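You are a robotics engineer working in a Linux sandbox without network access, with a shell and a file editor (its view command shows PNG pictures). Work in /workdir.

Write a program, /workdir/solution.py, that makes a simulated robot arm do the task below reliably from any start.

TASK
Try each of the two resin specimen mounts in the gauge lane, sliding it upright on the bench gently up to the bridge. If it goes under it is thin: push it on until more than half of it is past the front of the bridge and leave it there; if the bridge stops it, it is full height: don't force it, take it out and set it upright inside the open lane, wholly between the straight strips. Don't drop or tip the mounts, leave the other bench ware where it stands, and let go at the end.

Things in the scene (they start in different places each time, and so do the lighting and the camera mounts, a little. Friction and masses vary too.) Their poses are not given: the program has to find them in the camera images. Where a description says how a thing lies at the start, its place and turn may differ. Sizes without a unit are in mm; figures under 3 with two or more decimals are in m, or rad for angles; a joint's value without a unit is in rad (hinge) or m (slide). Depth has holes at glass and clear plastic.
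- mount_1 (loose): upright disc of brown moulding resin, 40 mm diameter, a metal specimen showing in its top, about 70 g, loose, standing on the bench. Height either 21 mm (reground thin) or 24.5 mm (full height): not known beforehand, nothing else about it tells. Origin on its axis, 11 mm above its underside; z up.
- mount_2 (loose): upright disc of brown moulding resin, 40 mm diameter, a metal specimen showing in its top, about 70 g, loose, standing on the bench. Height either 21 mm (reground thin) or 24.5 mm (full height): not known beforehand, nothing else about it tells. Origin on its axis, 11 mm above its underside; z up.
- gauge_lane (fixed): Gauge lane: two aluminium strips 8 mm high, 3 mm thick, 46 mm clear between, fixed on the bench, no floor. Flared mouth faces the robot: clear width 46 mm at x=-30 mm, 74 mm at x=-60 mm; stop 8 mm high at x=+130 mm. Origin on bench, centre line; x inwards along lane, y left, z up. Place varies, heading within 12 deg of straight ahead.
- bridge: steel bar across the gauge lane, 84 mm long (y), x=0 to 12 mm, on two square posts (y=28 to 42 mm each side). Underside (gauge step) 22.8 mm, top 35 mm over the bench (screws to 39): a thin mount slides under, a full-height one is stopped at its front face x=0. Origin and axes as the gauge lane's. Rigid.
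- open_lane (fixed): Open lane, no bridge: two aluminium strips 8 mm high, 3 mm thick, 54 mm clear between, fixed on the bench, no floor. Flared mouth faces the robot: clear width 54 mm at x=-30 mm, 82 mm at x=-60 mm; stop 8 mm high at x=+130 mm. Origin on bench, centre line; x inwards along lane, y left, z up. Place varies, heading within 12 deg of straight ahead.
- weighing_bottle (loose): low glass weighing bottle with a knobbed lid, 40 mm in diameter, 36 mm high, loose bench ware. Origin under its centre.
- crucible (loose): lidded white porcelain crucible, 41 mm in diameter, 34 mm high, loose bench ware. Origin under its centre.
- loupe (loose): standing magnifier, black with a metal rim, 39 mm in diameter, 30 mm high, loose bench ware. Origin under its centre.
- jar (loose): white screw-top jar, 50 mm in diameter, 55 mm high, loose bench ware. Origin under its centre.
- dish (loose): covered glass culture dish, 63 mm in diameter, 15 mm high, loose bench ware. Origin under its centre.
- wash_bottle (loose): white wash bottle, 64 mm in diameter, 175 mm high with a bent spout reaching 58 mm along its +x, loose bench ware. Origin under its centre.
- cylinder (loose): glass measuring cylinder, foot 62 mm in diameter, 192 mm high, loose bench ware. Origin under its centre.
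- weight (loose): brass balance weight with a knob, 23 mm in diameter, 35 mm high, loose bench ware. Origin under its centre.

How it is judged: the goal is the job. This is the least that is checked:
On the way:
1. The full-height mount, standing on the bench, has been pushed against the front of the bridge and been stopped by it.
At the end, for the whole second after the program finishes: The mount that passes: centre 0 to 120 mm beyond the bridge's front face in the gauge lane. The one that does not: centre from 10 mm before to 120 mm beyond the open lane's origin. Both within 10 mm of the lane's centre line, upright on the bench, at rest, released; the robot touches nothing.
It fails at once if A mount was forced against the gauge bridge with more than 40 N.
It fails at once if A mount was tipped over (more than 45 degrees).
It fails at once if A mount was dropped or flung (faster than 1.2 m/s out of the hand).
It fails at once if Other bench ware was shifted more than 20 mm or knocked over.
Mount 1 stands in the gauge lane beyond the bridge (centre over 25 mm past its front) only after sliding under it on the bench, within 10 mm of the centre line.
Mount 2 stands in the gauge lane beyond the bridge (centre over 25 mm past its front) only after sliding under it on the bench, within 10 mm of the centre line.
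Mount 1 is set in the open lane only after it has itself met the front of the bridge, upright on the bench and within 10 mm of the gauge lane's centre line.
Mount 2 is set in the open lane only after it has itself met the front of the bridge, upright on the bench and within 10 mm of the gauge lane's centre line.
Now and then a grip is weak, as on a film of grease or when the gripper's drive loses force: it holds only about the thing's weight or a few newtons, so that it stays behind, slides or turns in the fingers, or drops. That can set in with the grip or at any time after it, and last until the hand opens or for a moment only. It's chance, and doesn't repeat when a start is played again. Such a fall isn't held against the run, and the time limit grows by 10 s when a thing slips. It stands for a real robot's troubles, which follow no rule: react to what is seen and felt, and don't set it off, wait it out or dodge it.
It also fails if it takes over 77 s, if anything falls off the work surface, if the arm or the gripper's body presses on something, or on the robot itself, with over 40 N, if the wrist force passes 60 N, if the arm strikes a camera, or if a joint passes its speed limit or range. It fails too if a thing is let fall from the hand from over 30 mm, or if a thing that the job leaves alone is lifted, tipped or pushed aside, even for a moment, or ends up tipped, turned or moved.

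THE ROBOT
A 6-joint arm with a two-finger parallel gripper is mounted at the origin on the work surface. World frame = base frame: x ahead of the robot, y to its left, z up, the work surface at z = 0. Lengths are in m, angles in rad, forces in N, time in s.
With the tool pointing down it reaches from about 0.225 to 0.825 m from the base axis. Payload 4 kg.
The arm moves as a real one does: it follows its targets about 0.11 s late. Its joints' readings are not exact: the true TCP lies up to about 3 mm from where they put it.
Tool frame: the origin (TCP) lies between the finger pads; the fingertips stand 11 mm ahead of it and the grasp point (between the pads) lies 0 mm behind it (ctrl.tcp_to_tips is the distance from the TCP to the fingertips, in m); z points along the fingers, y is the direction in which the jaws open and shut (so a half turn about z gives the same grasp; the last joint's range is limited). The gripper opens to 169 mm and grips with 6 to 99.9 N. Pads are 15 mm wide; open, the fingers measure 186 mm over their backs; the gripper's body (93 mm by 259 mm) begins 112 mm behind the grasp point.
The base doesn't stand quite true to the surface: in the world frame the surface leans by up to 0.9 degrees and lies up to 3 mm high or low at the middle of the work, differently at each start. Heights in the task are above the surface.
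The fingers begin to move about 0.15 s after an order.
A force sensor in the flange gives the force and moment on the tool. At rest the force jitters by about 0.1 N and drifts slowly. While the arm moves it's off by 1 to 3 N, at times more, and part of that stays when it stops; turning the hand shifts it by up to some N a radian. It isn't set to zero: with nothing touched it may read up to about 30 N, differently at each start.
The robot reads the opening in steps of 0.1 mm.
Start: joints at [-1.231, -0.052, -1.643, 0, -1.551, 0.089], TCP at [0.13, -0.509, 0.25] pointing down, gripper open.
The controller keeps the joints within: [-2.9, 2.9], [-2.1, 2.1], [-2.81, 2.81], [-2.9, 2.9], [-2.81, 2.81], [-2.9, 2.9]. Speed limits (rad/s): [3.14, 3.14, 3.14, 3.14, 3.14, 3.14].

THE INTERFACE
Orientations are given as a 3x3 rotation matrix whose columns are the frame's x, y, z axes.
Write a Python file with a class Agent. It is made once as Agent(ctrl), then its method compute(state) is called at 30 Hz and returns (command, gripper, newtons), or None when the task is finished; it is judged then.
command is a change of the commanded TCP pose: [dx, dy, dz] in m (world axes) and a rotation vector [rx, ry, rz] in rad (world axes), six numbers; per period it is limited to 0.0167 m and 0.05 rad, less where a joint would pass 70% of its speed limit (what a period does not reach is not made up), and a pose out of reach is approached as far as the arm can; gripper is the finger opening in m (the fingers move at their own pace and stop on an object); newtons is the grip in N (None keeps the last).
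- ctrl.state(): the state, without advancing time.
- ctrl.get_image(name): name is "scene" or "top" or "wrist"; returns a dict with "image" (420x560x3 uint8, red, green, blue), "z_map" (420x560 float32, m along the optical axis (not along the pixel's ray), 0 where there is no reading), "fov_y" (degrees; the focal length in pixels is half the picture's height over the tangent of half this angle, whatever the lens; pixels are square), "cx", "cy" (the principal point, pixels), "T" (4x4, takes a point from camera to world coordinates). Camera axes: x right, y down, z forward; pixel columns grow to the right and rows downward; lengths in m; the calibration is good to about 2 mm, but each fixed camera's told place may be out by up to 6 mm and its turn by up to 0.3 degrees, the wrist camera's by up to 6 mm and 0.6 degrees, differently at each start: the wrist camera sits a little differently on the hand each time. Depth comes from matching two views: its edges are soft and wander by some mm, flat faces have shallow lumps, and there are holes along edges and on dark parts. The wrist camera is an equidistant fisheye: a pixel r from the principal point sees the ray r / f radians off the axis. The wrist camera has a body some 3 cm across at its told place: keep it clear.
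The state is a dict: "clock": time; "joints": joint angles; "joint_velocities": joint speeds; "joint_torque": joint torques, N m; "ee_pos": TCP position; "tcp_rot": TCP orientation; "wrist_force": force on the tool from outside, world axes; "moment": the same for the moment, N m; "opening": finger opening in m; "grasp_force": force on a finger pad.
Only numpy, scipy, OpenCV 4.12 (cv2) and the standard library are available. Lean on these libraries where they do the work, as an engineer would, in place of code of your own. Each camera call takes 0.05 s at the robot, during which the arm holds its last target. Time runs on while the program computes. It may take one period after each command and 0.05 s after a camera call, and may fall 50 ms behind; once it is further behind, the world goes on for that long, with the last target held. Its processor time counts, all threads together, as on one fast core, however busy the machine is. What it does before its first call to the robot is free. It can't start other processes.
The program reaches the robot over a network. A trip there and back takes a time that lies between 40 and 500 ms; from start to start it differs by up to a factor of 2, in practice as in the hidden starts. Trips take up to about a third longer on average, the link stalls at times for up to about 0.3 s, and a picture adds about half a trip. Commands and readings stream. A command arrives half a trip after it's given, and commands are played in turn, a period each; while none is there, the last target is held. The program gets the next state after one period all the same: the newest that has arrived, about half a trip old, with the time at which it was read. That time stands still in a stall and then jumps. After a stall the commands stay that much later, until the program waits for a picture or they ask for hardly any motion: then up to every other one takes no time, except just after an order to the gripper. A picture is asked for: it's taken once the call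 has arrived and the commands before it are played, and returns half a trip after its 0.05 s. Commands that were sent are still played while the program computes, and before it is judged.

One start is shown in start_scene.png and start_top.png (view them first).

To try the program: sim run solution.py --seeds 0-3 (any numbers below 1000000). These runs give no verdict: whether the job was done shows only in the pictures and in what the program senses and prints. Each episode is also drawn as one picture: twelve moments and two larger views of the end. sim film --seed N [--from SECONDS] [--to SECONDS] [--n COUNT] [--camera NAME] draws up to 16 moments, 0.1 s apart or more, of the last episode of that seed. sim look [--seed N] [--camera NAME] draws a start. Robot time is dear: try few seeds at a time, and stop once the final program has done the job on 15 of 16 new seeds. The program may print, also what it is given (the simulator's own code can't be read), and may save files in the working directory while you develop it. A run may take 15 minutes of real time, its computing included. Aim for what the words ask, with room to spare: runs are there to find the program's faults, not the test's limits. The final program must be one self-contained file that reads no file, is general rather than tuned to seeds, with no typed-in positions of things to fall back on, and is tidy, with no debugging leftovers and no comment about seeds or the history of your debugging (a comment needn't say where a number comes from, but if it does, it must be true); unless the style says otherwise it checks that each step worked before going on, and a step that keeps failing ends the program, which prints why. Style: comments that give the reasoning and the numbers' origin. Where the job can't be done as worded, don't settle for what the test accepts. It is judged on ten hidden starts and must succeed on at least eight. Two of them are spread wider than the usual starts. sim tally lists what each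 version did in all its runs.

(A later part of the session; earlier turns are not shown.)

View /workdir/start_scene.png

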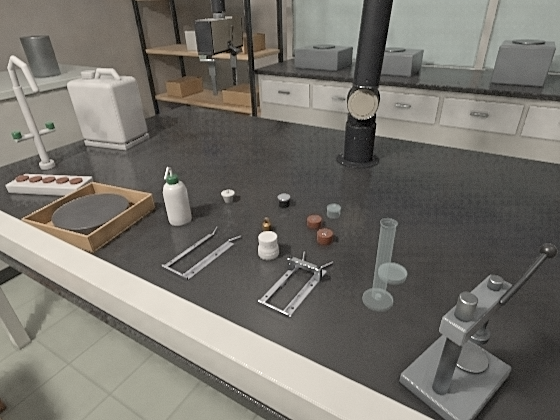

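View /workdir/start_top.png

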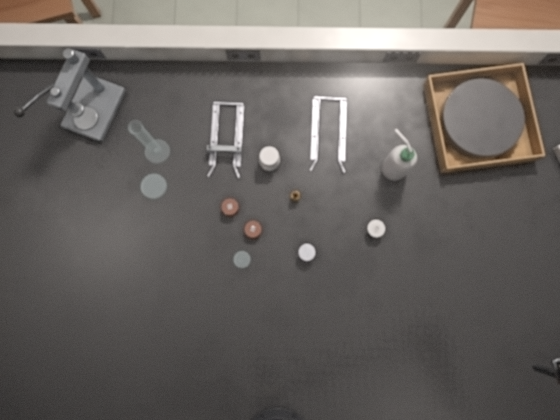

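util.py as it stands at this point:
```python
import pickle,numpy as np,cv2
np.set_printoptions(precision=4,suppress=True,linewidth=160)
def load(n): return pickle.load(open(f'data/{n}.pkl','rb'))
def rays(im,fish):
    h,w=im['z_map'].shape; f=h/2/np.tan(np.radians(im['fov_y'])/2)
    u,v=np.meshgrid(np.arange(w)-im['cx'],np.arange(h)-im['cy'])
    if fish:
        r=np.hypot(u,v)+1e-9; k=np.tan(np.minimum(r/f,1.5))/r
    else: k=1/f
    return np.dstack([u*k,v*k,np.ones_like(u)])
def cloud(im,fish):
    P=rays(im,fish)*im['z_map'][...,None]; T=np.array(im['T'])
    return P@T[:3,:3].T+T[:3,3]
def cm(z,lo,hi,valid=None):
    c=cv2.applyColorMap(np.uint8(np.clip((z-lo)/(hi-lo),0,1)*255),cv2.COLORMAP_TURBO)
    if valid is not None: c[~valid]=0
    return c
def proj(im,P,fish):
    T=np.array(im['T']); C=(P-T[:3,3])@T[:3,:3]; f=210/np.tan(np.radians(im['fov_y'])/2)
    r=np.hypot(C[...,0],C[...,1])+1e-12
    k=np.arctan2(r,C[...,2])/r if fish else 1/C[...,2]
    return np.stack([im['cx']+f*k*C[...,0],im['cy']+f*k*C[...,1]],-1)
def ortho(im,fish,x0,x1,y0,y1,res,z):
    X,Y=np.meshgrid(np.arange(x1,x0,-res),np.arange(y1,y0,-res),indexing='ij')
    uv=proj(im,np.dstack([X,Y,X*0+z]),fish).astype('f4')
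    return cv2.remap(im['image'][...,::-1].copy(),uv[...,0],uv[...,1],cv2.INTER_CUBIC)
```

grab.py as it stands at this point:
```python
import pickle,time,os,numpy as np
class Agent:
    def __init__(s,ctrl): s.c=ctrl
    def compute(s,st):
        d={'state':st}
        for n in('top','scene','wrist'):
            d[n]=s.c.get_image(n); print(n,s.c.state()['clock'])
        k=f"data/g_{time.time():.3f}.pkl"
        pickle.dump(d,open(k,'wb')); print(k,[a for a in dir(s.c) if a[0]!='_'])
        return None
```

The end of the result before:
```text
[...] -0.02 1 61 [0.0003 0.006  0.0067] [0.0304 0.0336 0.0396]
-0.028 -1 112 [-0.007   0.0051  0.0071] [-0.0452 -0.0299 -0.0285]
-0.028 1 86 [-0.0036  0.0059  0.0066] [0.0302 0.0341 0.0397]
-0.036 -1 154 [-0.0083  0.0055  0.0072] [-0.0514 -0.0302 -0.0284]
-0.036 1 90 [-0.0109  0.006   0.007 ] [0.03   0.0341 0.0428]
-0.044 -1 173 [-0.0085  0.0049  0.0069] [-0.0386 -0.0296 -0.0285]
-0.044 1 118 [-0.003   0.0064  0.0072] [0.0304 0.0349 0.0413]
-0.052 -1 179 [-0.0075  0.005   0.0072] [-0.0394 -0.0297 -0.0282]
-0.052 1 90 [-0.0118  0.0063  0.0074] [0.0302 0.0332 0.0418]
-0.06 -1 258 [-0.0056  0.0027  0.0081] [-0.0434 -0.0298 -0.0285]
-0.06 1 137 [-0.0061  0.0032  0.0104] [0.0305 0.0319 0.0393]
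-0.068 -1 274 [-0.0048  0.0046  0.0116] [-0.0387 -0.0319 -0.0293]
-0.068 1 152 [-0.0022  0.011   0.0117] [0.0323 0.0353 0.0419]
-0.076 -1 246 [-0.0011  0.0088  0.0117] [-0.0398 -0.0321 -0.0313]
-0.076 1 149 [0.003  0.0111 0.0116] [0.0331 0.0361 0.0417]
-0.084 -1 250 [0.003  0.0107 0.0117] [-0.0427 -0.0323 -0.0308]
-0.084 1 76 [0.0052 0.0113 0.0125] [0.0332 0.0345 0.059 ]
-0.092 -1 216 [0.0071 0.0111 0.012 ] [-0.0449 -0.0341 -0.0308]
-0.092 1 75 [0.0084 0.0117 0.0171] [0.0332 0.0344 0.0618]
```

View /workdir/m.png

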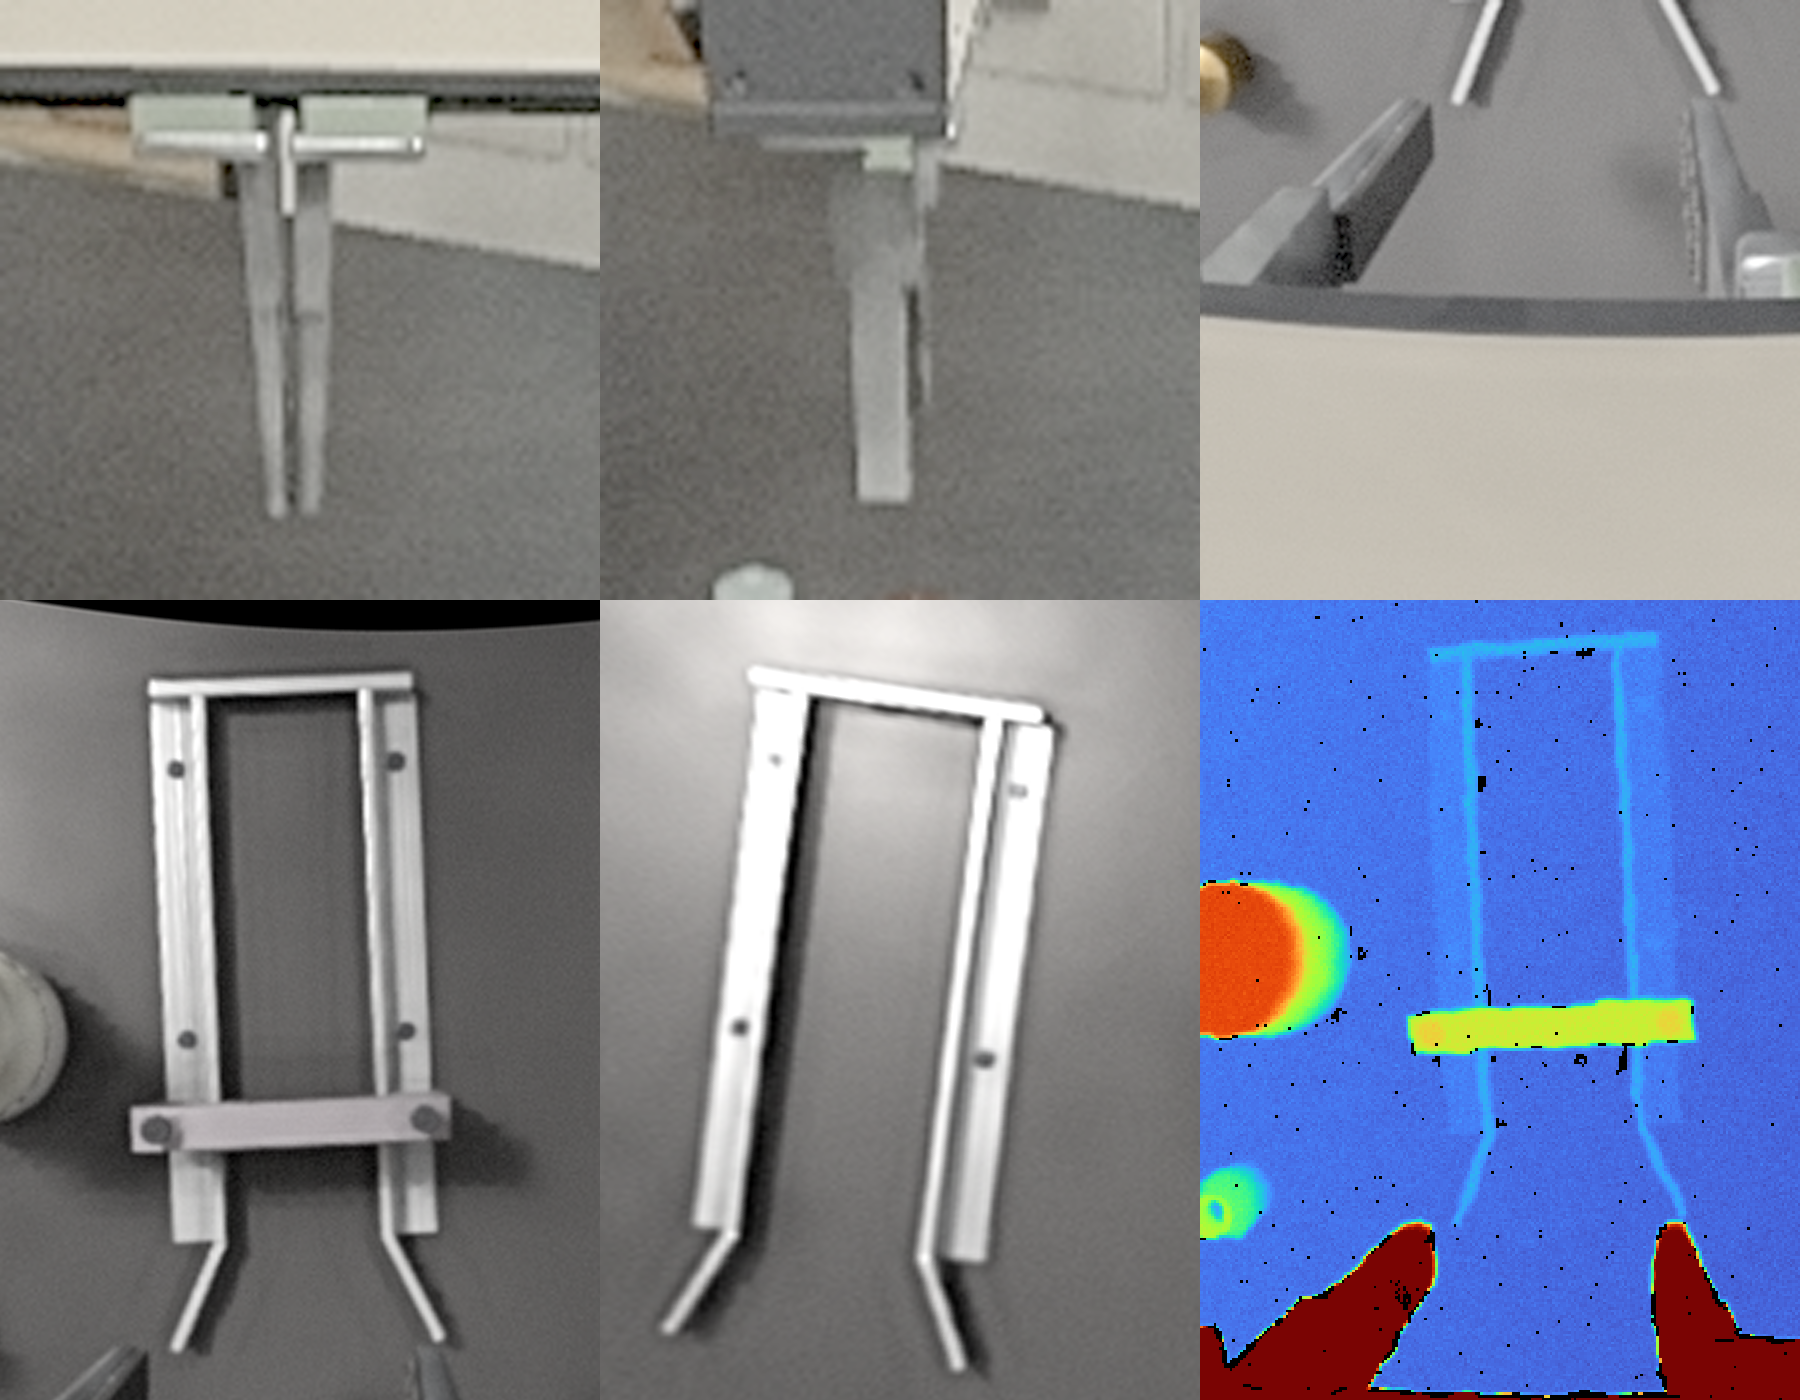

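```bash
cd /workdir; python3 -c "
from util import *
log,im=load('probe')
c=np.zeros((900,1800,3),'u1')
cols=[(0,0,255),(0,255,0),(255,128,0),(0,255,255),(255,0,255),(255,255,0),(255,255,255),(128,128,255)]
for k,col in zip(['g_scene','h_scene','c_scene','a_top','h_top','b_wrist','b_scene','d_scene'],cols):
  I=im[k];P=cloud(I,'wrist' in k);st=I['st'];Q=((P-st['ee_pos'])@st['tcp_rot'])[I['z_map']>0]
  Q=Q[(abs(Q[:,0])<.15)&(abs(Q[:,1])<.15)&(Q[:,2]<.02)&(Q[:,2]>-.42)]
  v=((Q[:,2]+.425)*2000).astype(int)
  c[v,((Q[:,0]+.15)*2000).astype(int)]=col;c[v,600+((Q[:,1]+.15)*2000).astype(int)]=col
  m=(Q[:,2]<-.1)&(Q[:,2]>-.25);c[((Q[m,0]+.15)*2000).astype(int),1200+((Q[m,1]+.15)*2000).astype(int)]=col
c[::3,::100]=128;c[50::100,::3]=128
cv2.imwrite('m.png',c)
t=np.array([l[4]['clock'] for l in log]);o=np.array([l[4]['opening'] for l in log]);oc=np.array([l[3] for l in log])
i=np.argmax(oc<.1);print(np.c_[t,oc,o][i-1:i+50:2].T)
print(np.diff(t)[:200])
"
```

View /workdir/m.png

View /workdir/pics/film_9_3.png

```text
[[1.0083 1.075  1.1333 1.2    1.2583 1.3417 1.3917 1.4667 1.5417 1.6    1.6667 1.7417 1.8    1.8583 1.925  2.0083 2.0667 2.1417 2.2083 2.2667 2.3333 2.4
  2.475  2.5417 2.6083 2.675 ]
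 [0.169  0.06   0.06   0.06   0.06   0.06   0.06   0.06   0.06   0.06   0.06   0.06   0.06   0.06   0.06   0.06   0.06   0.06   0.06   0.06   0.06   0.06
  0.06   0.06   0.06   0.06  ]
 [0.169  0.169  0.169  0.169  0.1671 0.1514 0.1395 0.1209 0.102  0.0873 0.0705 0.0622 0.0606 0.0602 0.0601 0.0601 0.0601 0.0601 0.0601 0.0601 0.0601 0.0601
  0.0601 0.0601 0.0601 0.0601]]
[0.0083 0.025  0.0417 0.0333 0.0334 0.025  0.0416 0.025  0.0417 0.0333 0.0334 0.0333 0.0333 0.0334 0.025  0.0416 0.0334 0.025  0.0333 0.0333 0.0334 0.0416
 0.0334 0.0333 0.025  0.0333 0.0417 0.0333 0.025  0.0417 0.0333 0.0334 0.0333 0.0333 0.025  0.0334 0.0333 0.0417 0.0166 0.0417 0.0417 0.0333 0.0167 0.0416
 0.0334 0.0416 0.0334 0.025  0.0333 0.0333 0.0334 0.0333 0.0417 0.025  0.0333 0.0333 0.025  0.0417 0.025  0.05   0.0333 0.0334 0.025  0.0416 0.0334 0.025
 0.0416 0.0334 0.025  0.0416 0.025  0.0334 0.0333 0.0417 0.0333 0.025  0.0417 0.0333 0.0333 0.0334 0.0333 0.025  0.0333 0.0334 0.0333 0.0333 0.0417 0.025
 0.0333 0.0417 0.025  0.0333 0.0334 0.0333 0.0417 0.025  0.0333 0.0417 0.0333 0.0333 0.4584 0.05   0.025  0.0416 0.0334 0.0333 0.0333 0.0334 0.0333 0.0333
 0.0334 0.0333 0.025  0.0417 0.0333 0.025  0.0333 0.0334 0.0416 0.0334 0.0333 0.025  0.0333 0.0417 0.325  0.025  0.0333 0.0417 0.025  0.0417 0.025  0.0333
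 0.0417 0.0333 0.025  0.0417 0.0166 0.0417 0.0417 0.025  0.0416 0.0334 0.0333 0.0333 0.025  0.0417 0.025  0.0333 0.0417 0.025  0.0417 0.025  0.0333 0.0417
 0.025  0.0333 0.025  0.0417 0.0416 0.0334 0.0333 0.0333 0.0334 0.025  0.0333 0.0333 0.0417 0.025  0.0417 0.025  0.0416 0.0334 0.0333 0.0333 0.025  0.0417
 0.0333 0.025  0.0417 0.025  0.0333 0.0334 0.0416 0.025  0.025  0.0417 0.0333 0.0417 0.0333 0.025  0.2834 0.1    0.0333 0.025  0.0417 0.025  0.0333 0.0417
 0.025  0.0416]
```

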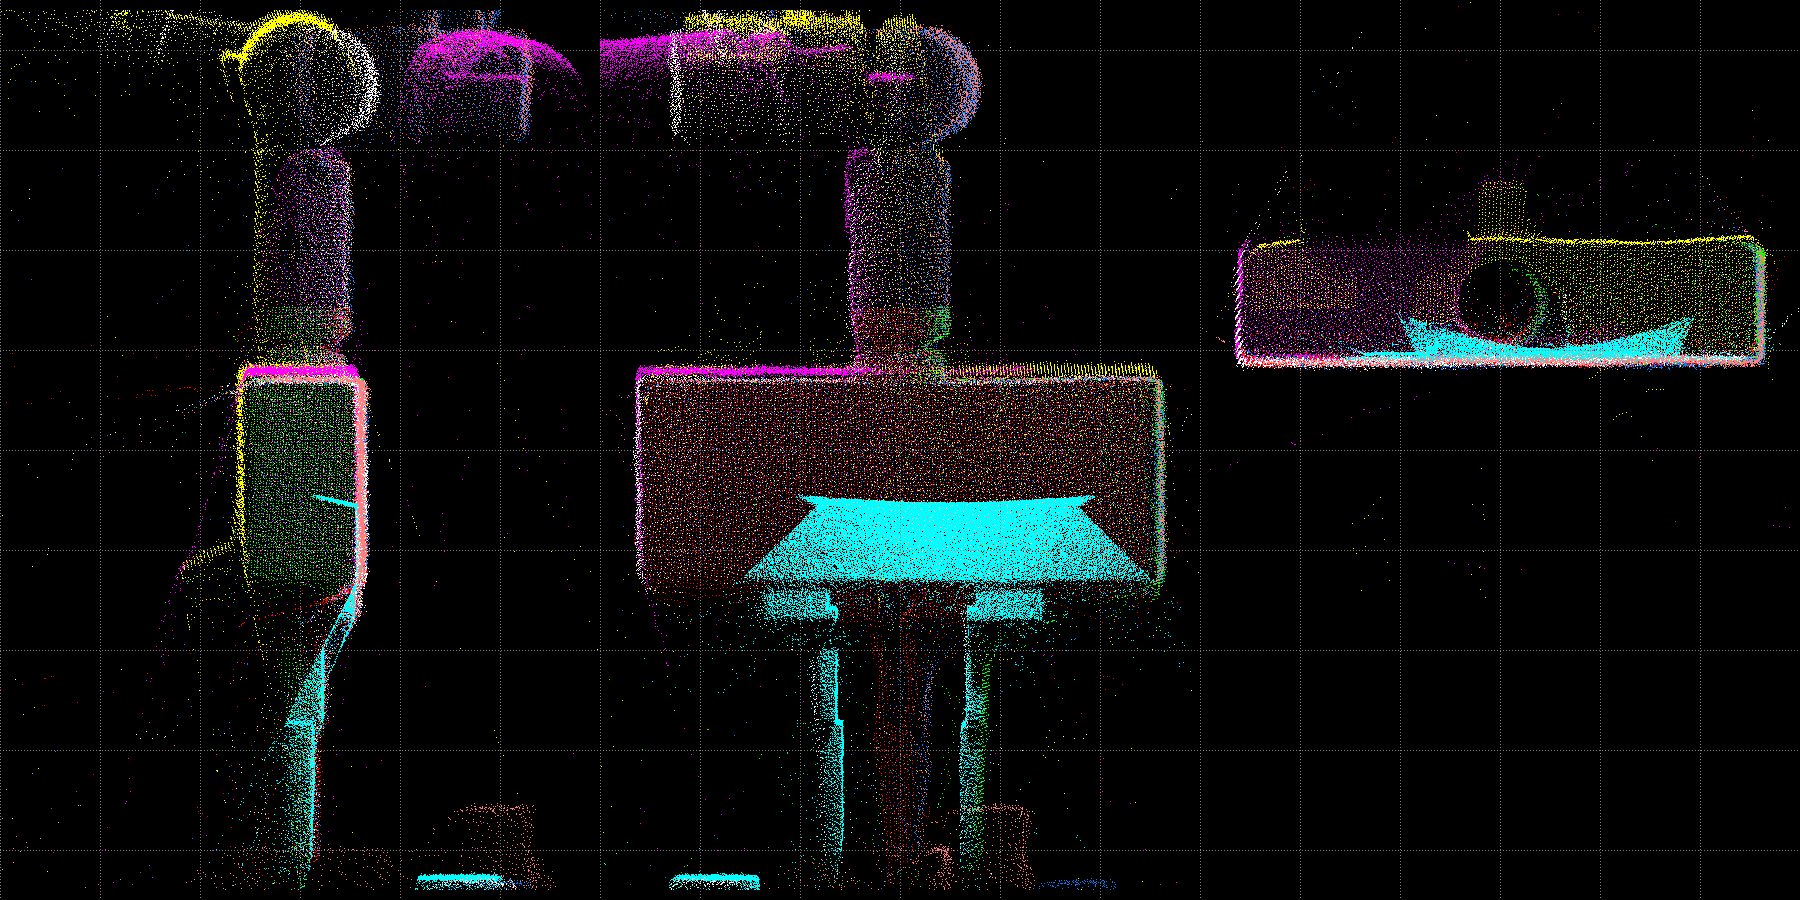

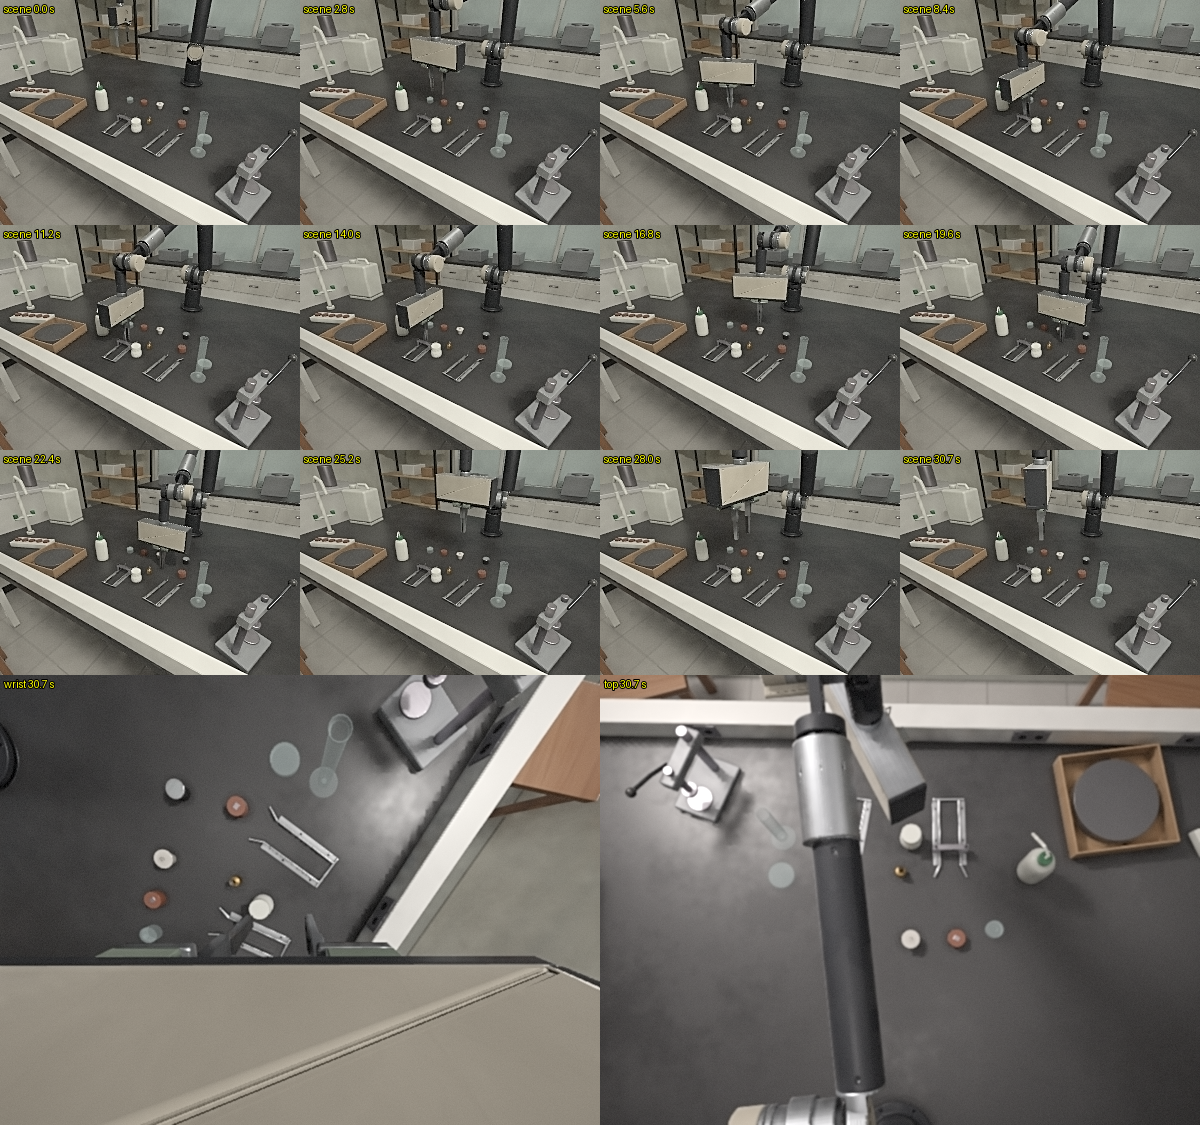

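```bash
cd /workdir; python3 -c "
from util import *
rows=[]
for i in range(8):
  d=load(f's{i}');I=d['wrist'];st=d['state'];Q=((cloud(I,1)-st['ee_pos'])@st['tcp_rot'])[I['z_map']>0]
  Q=Q[(abs(Q[:,0])<.03)&(Q[:,2]<.03)&(Q[:,2]>-.09)]
  c=np.zeros((400,900,3),'u1')
  for sg in(-1,1):
    q=Q[abs(Q[:,1]*sg-.087)<.02]; m=(q[:,2]>-.05)&(q[:,2]<0)
    ox=0 if sg<0 else 200
    c[((q[m,0]+.03)*5000).astype(int),ox+((q[m,1]-sg*.087+.02)*5000).astype(int)]=255
    c[((q[:,2]+.09)*3300).astype(int),450+ox+((q[:,0]+.03)*3300).astype(int)]=(0,255,255)
  c[::4,::50]=90;c[::50,::4]=90;c[-1]=255
  rows.append(c)
cv2.imwrite('m.png',np.vstack([np.hstack(rows[i:i+2]) for i in(0,2,4,6)]))
"
```

View /workdir/m.png

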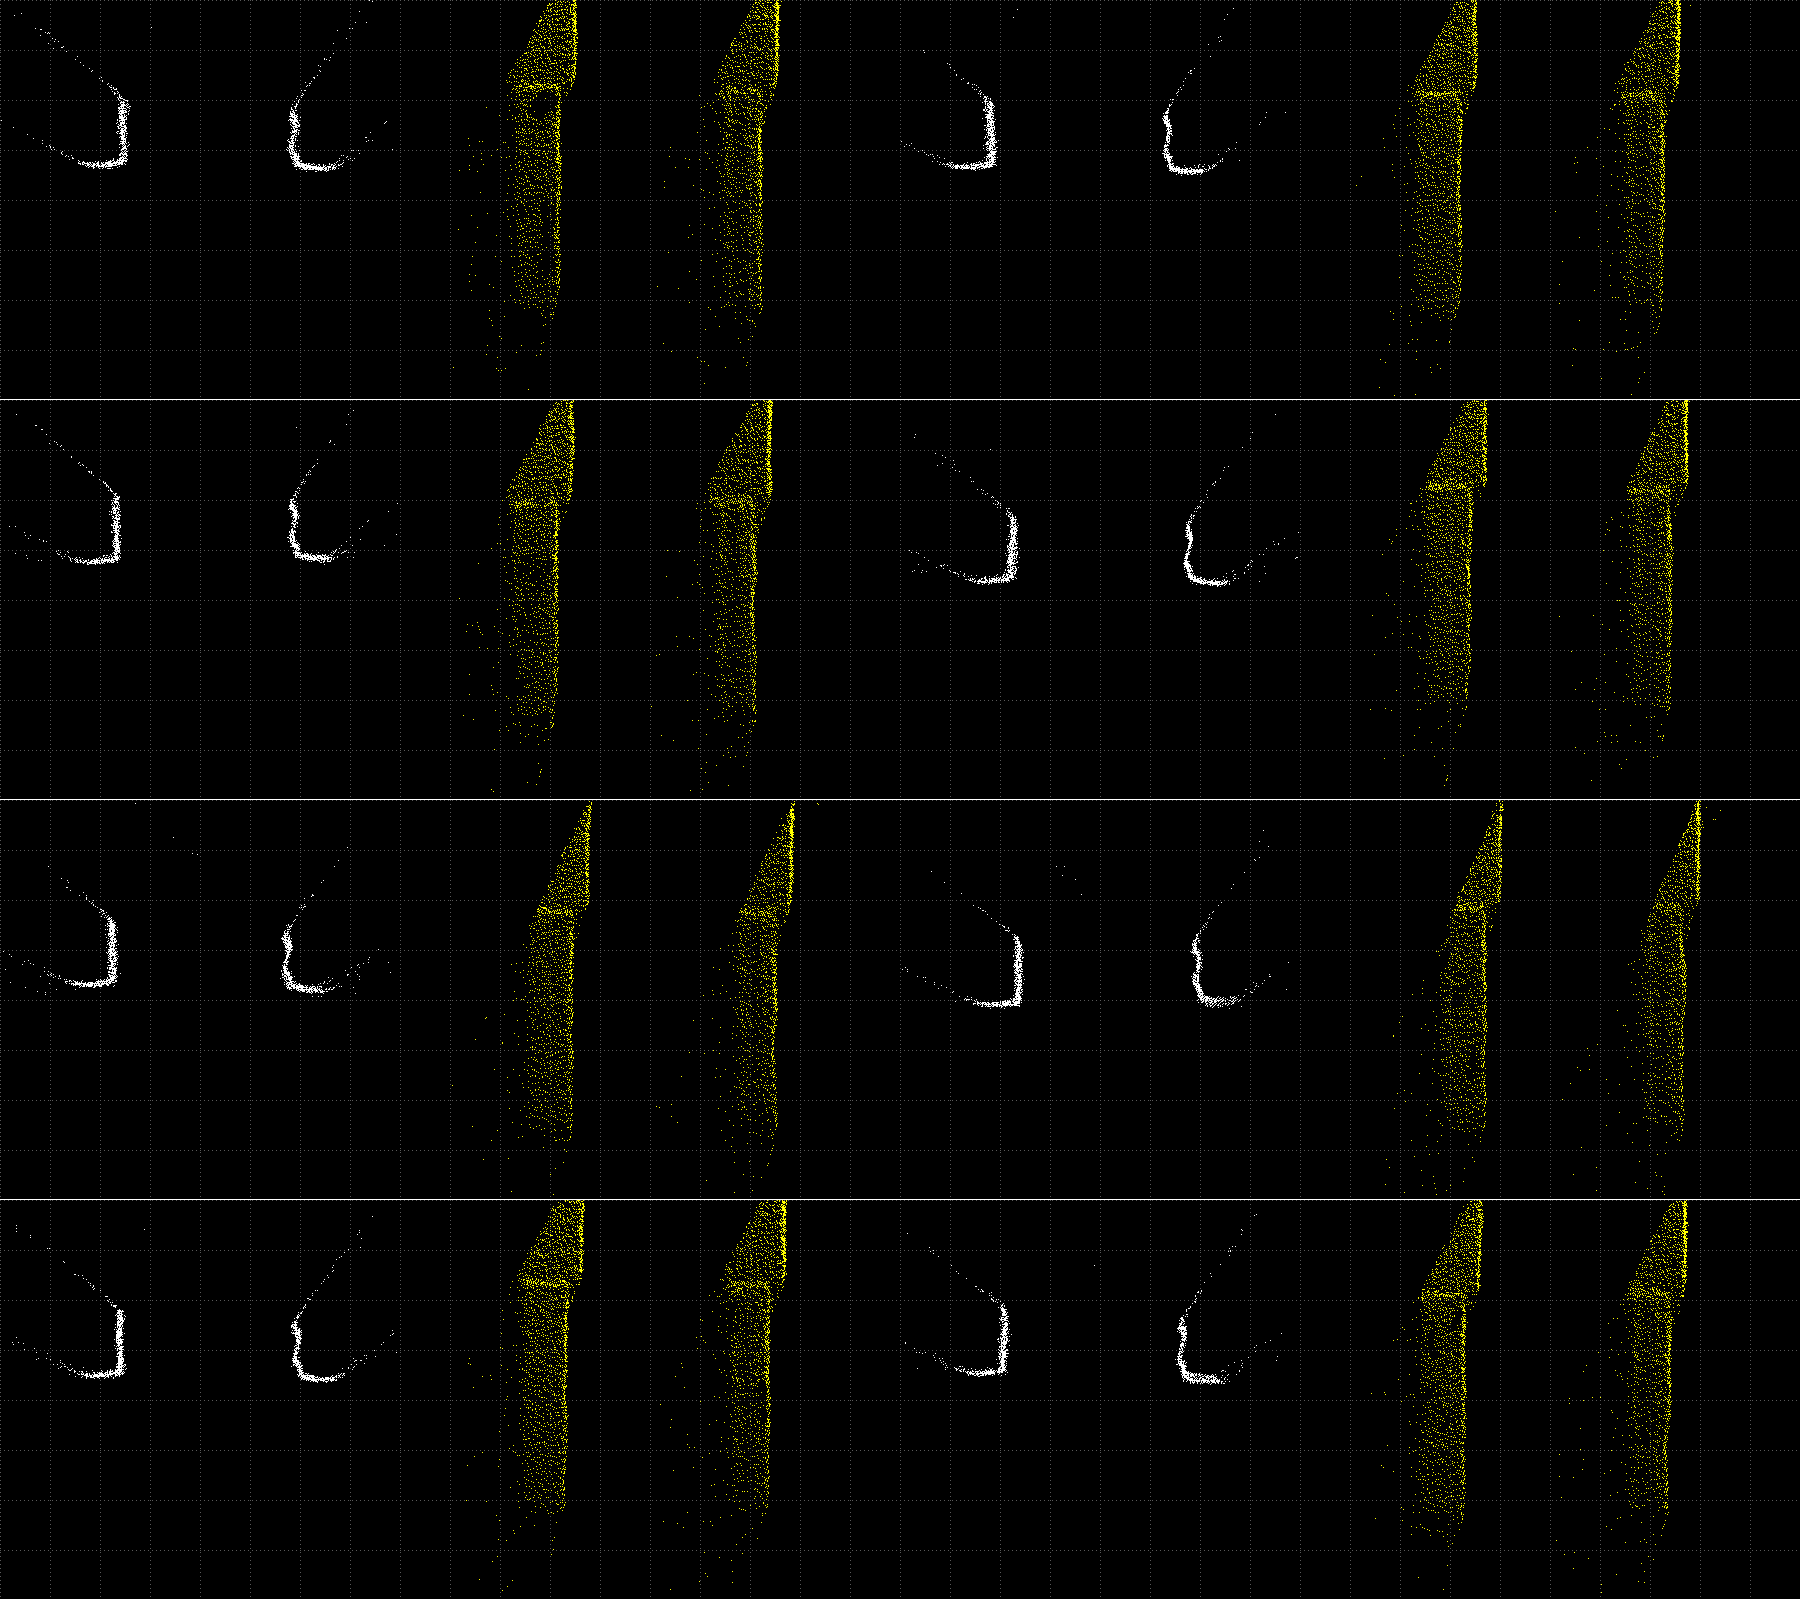

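```bash
cd /workdir; sim run grab.py --seeds 8-23 > g.txt; python3 - <<'E'
import re,os
t=open('g.txt').read()
for s,f in re.findall(r'seed (\d+): ran.*?(data/g_\S+pkl)',t,re.S): os.rename(f,f'data/s{s}.pkl')
from util import *
o=[ortho(load(f's{i}')['top'],0,.25,.88,-.5,.5,.0022,.005) for i in range(8,24)]
cv2.imwrite('m.png',np.vstack([np.hstack(o[i:i+4]) for i in (0,4,8,12)]))
c=np.zeros((500,1800,3),'u1')
log,im=load('probe')
for j,(I,f) in enumerate([(im['a_wrist'],1),(load('s3')['top'],0),(load('s3')['scene'],0),(load('s6')['top'],0)]):
  P=cloud(I,f)[I['z_map']>0];P=P[(abs(P[:,0]-.62)<.1)&(abs(P[:,1]+.3)<.1)&(P[:,2]<.22)&(P[:,2]>-.02)]
  c[(450-P[:,2]*2000).astype(int),j*450+((P[:,0]-.52)*2000).astype(int)]=255
c[50::40,::4]=(0,200,200)
z=[]
for i in (3,5,6,7,8,9):
  I=load(f's{i}')['top'];z.append(cv2.resize(np.vstack([I['image'][110:210,370:445,::-1],cm(cloud(I,0)[110:210,370:445,2],0,.2,I['z_map'][110:210,370:445]>0)]),None,fx=4,fy=4,interpolation=0))
cv2.imwrite('m2.png',np.vstack([c,np.hstack(z)]))
E
```

View /workdir/m.png

View /workdir/m2.png

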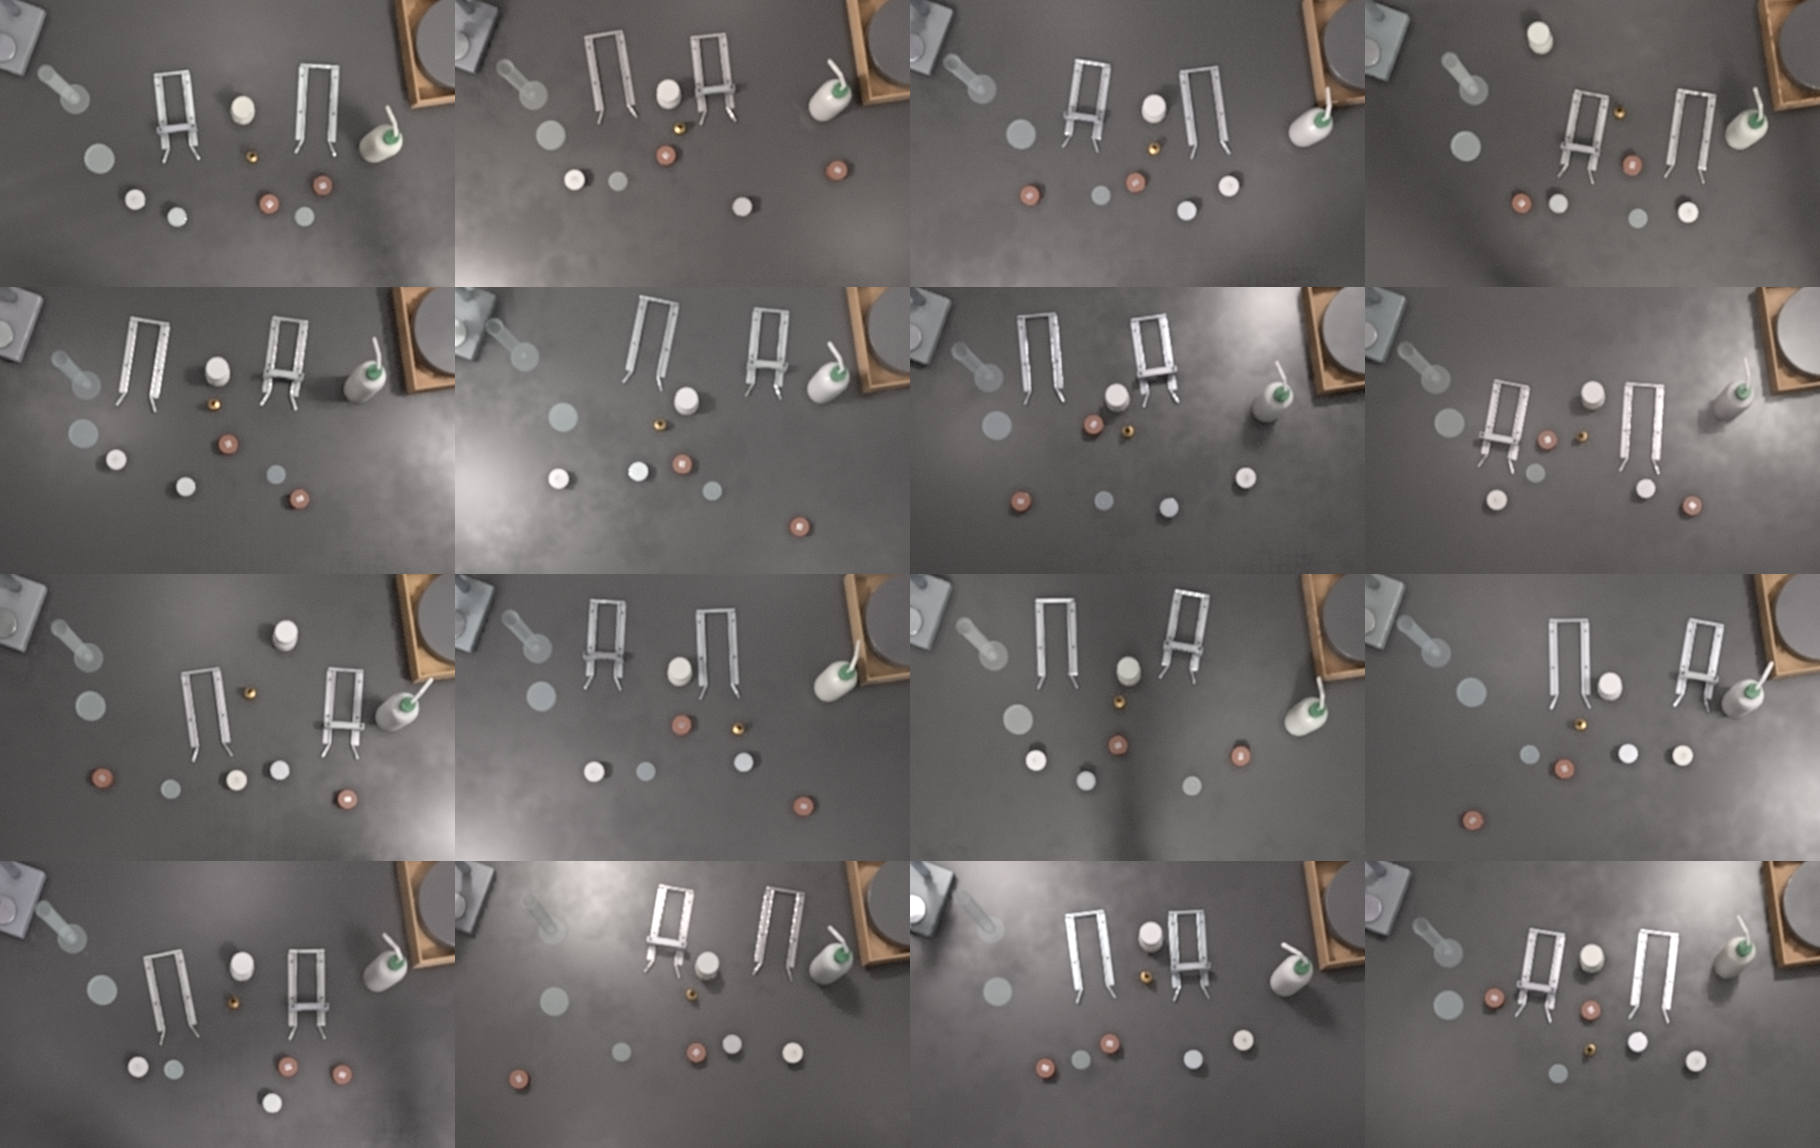

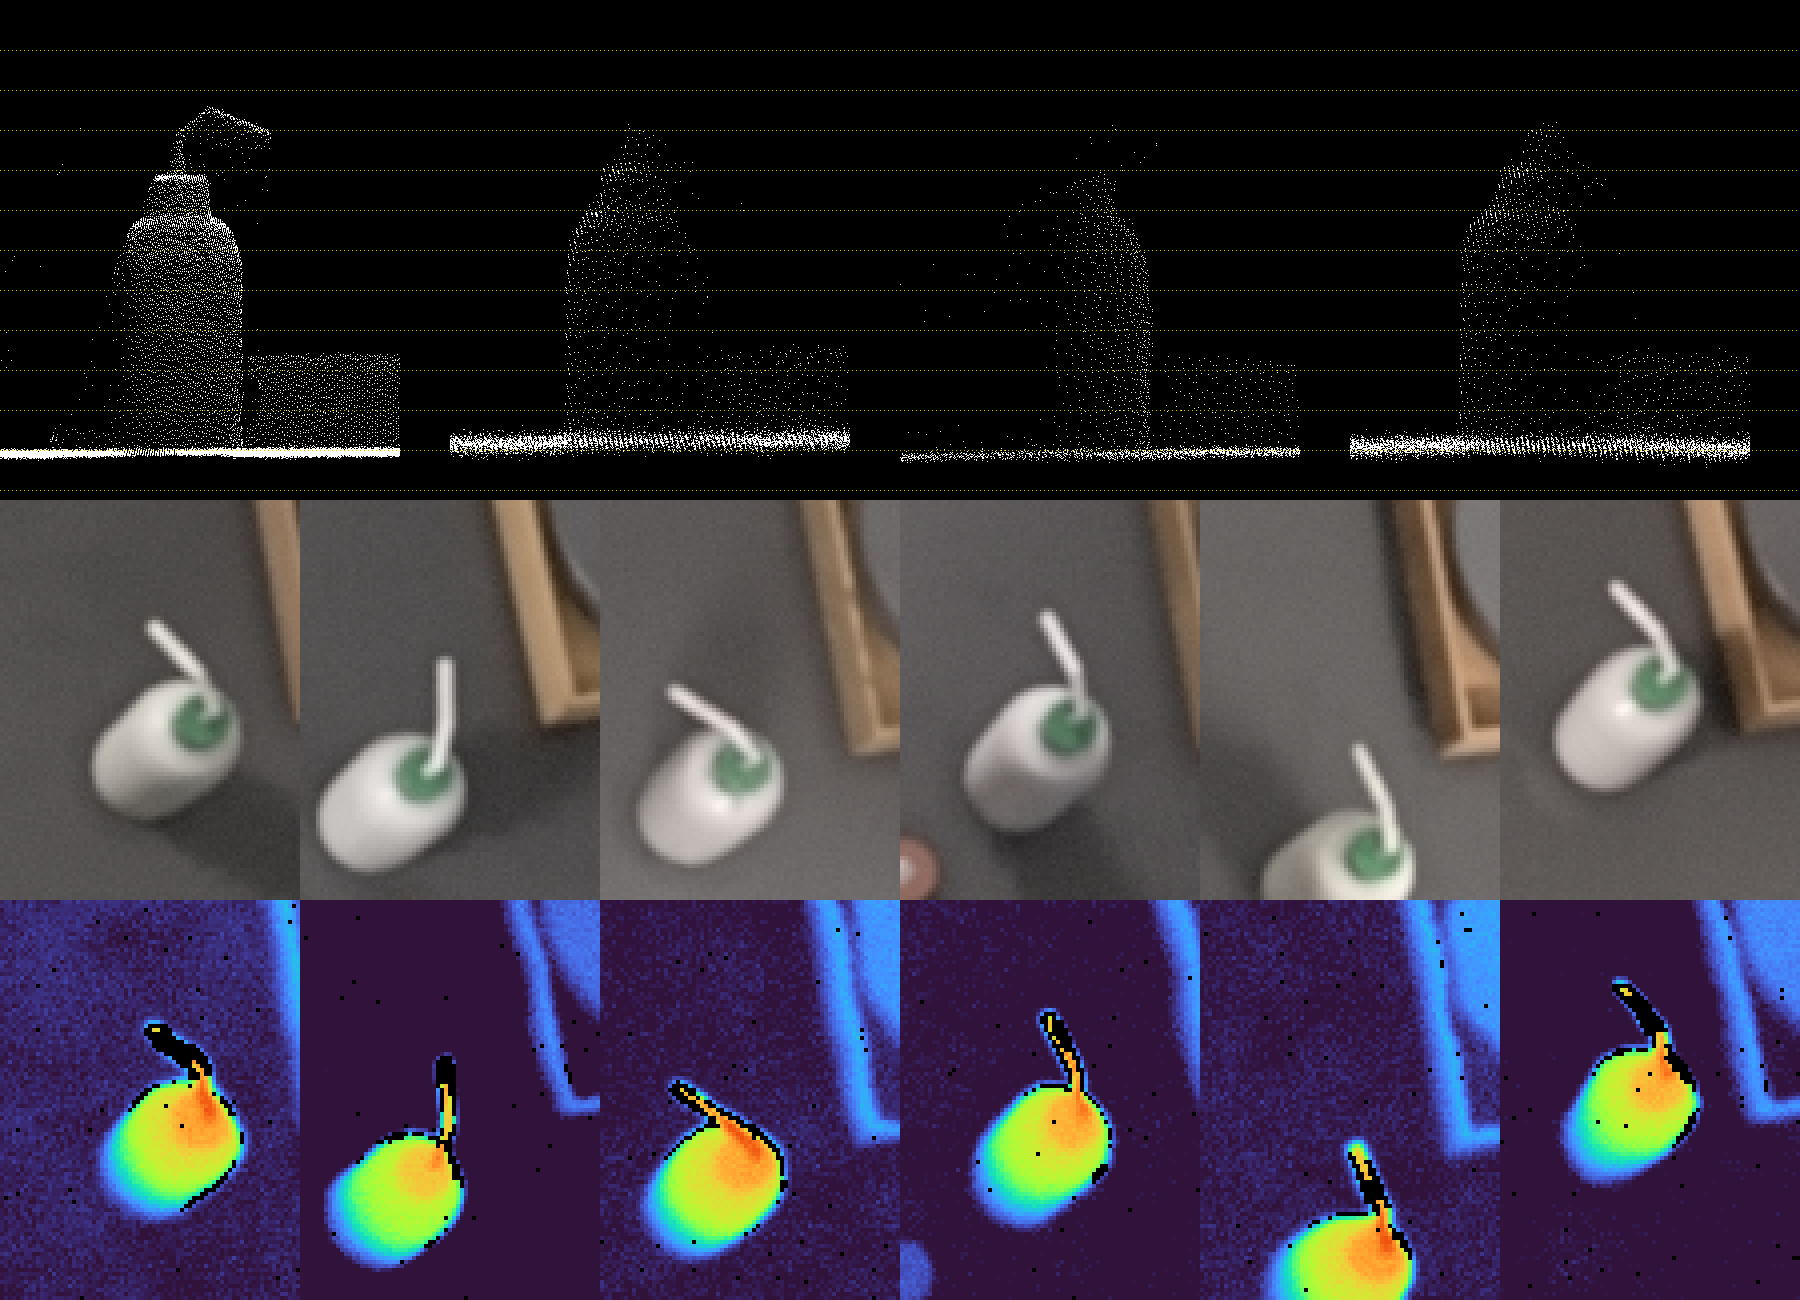

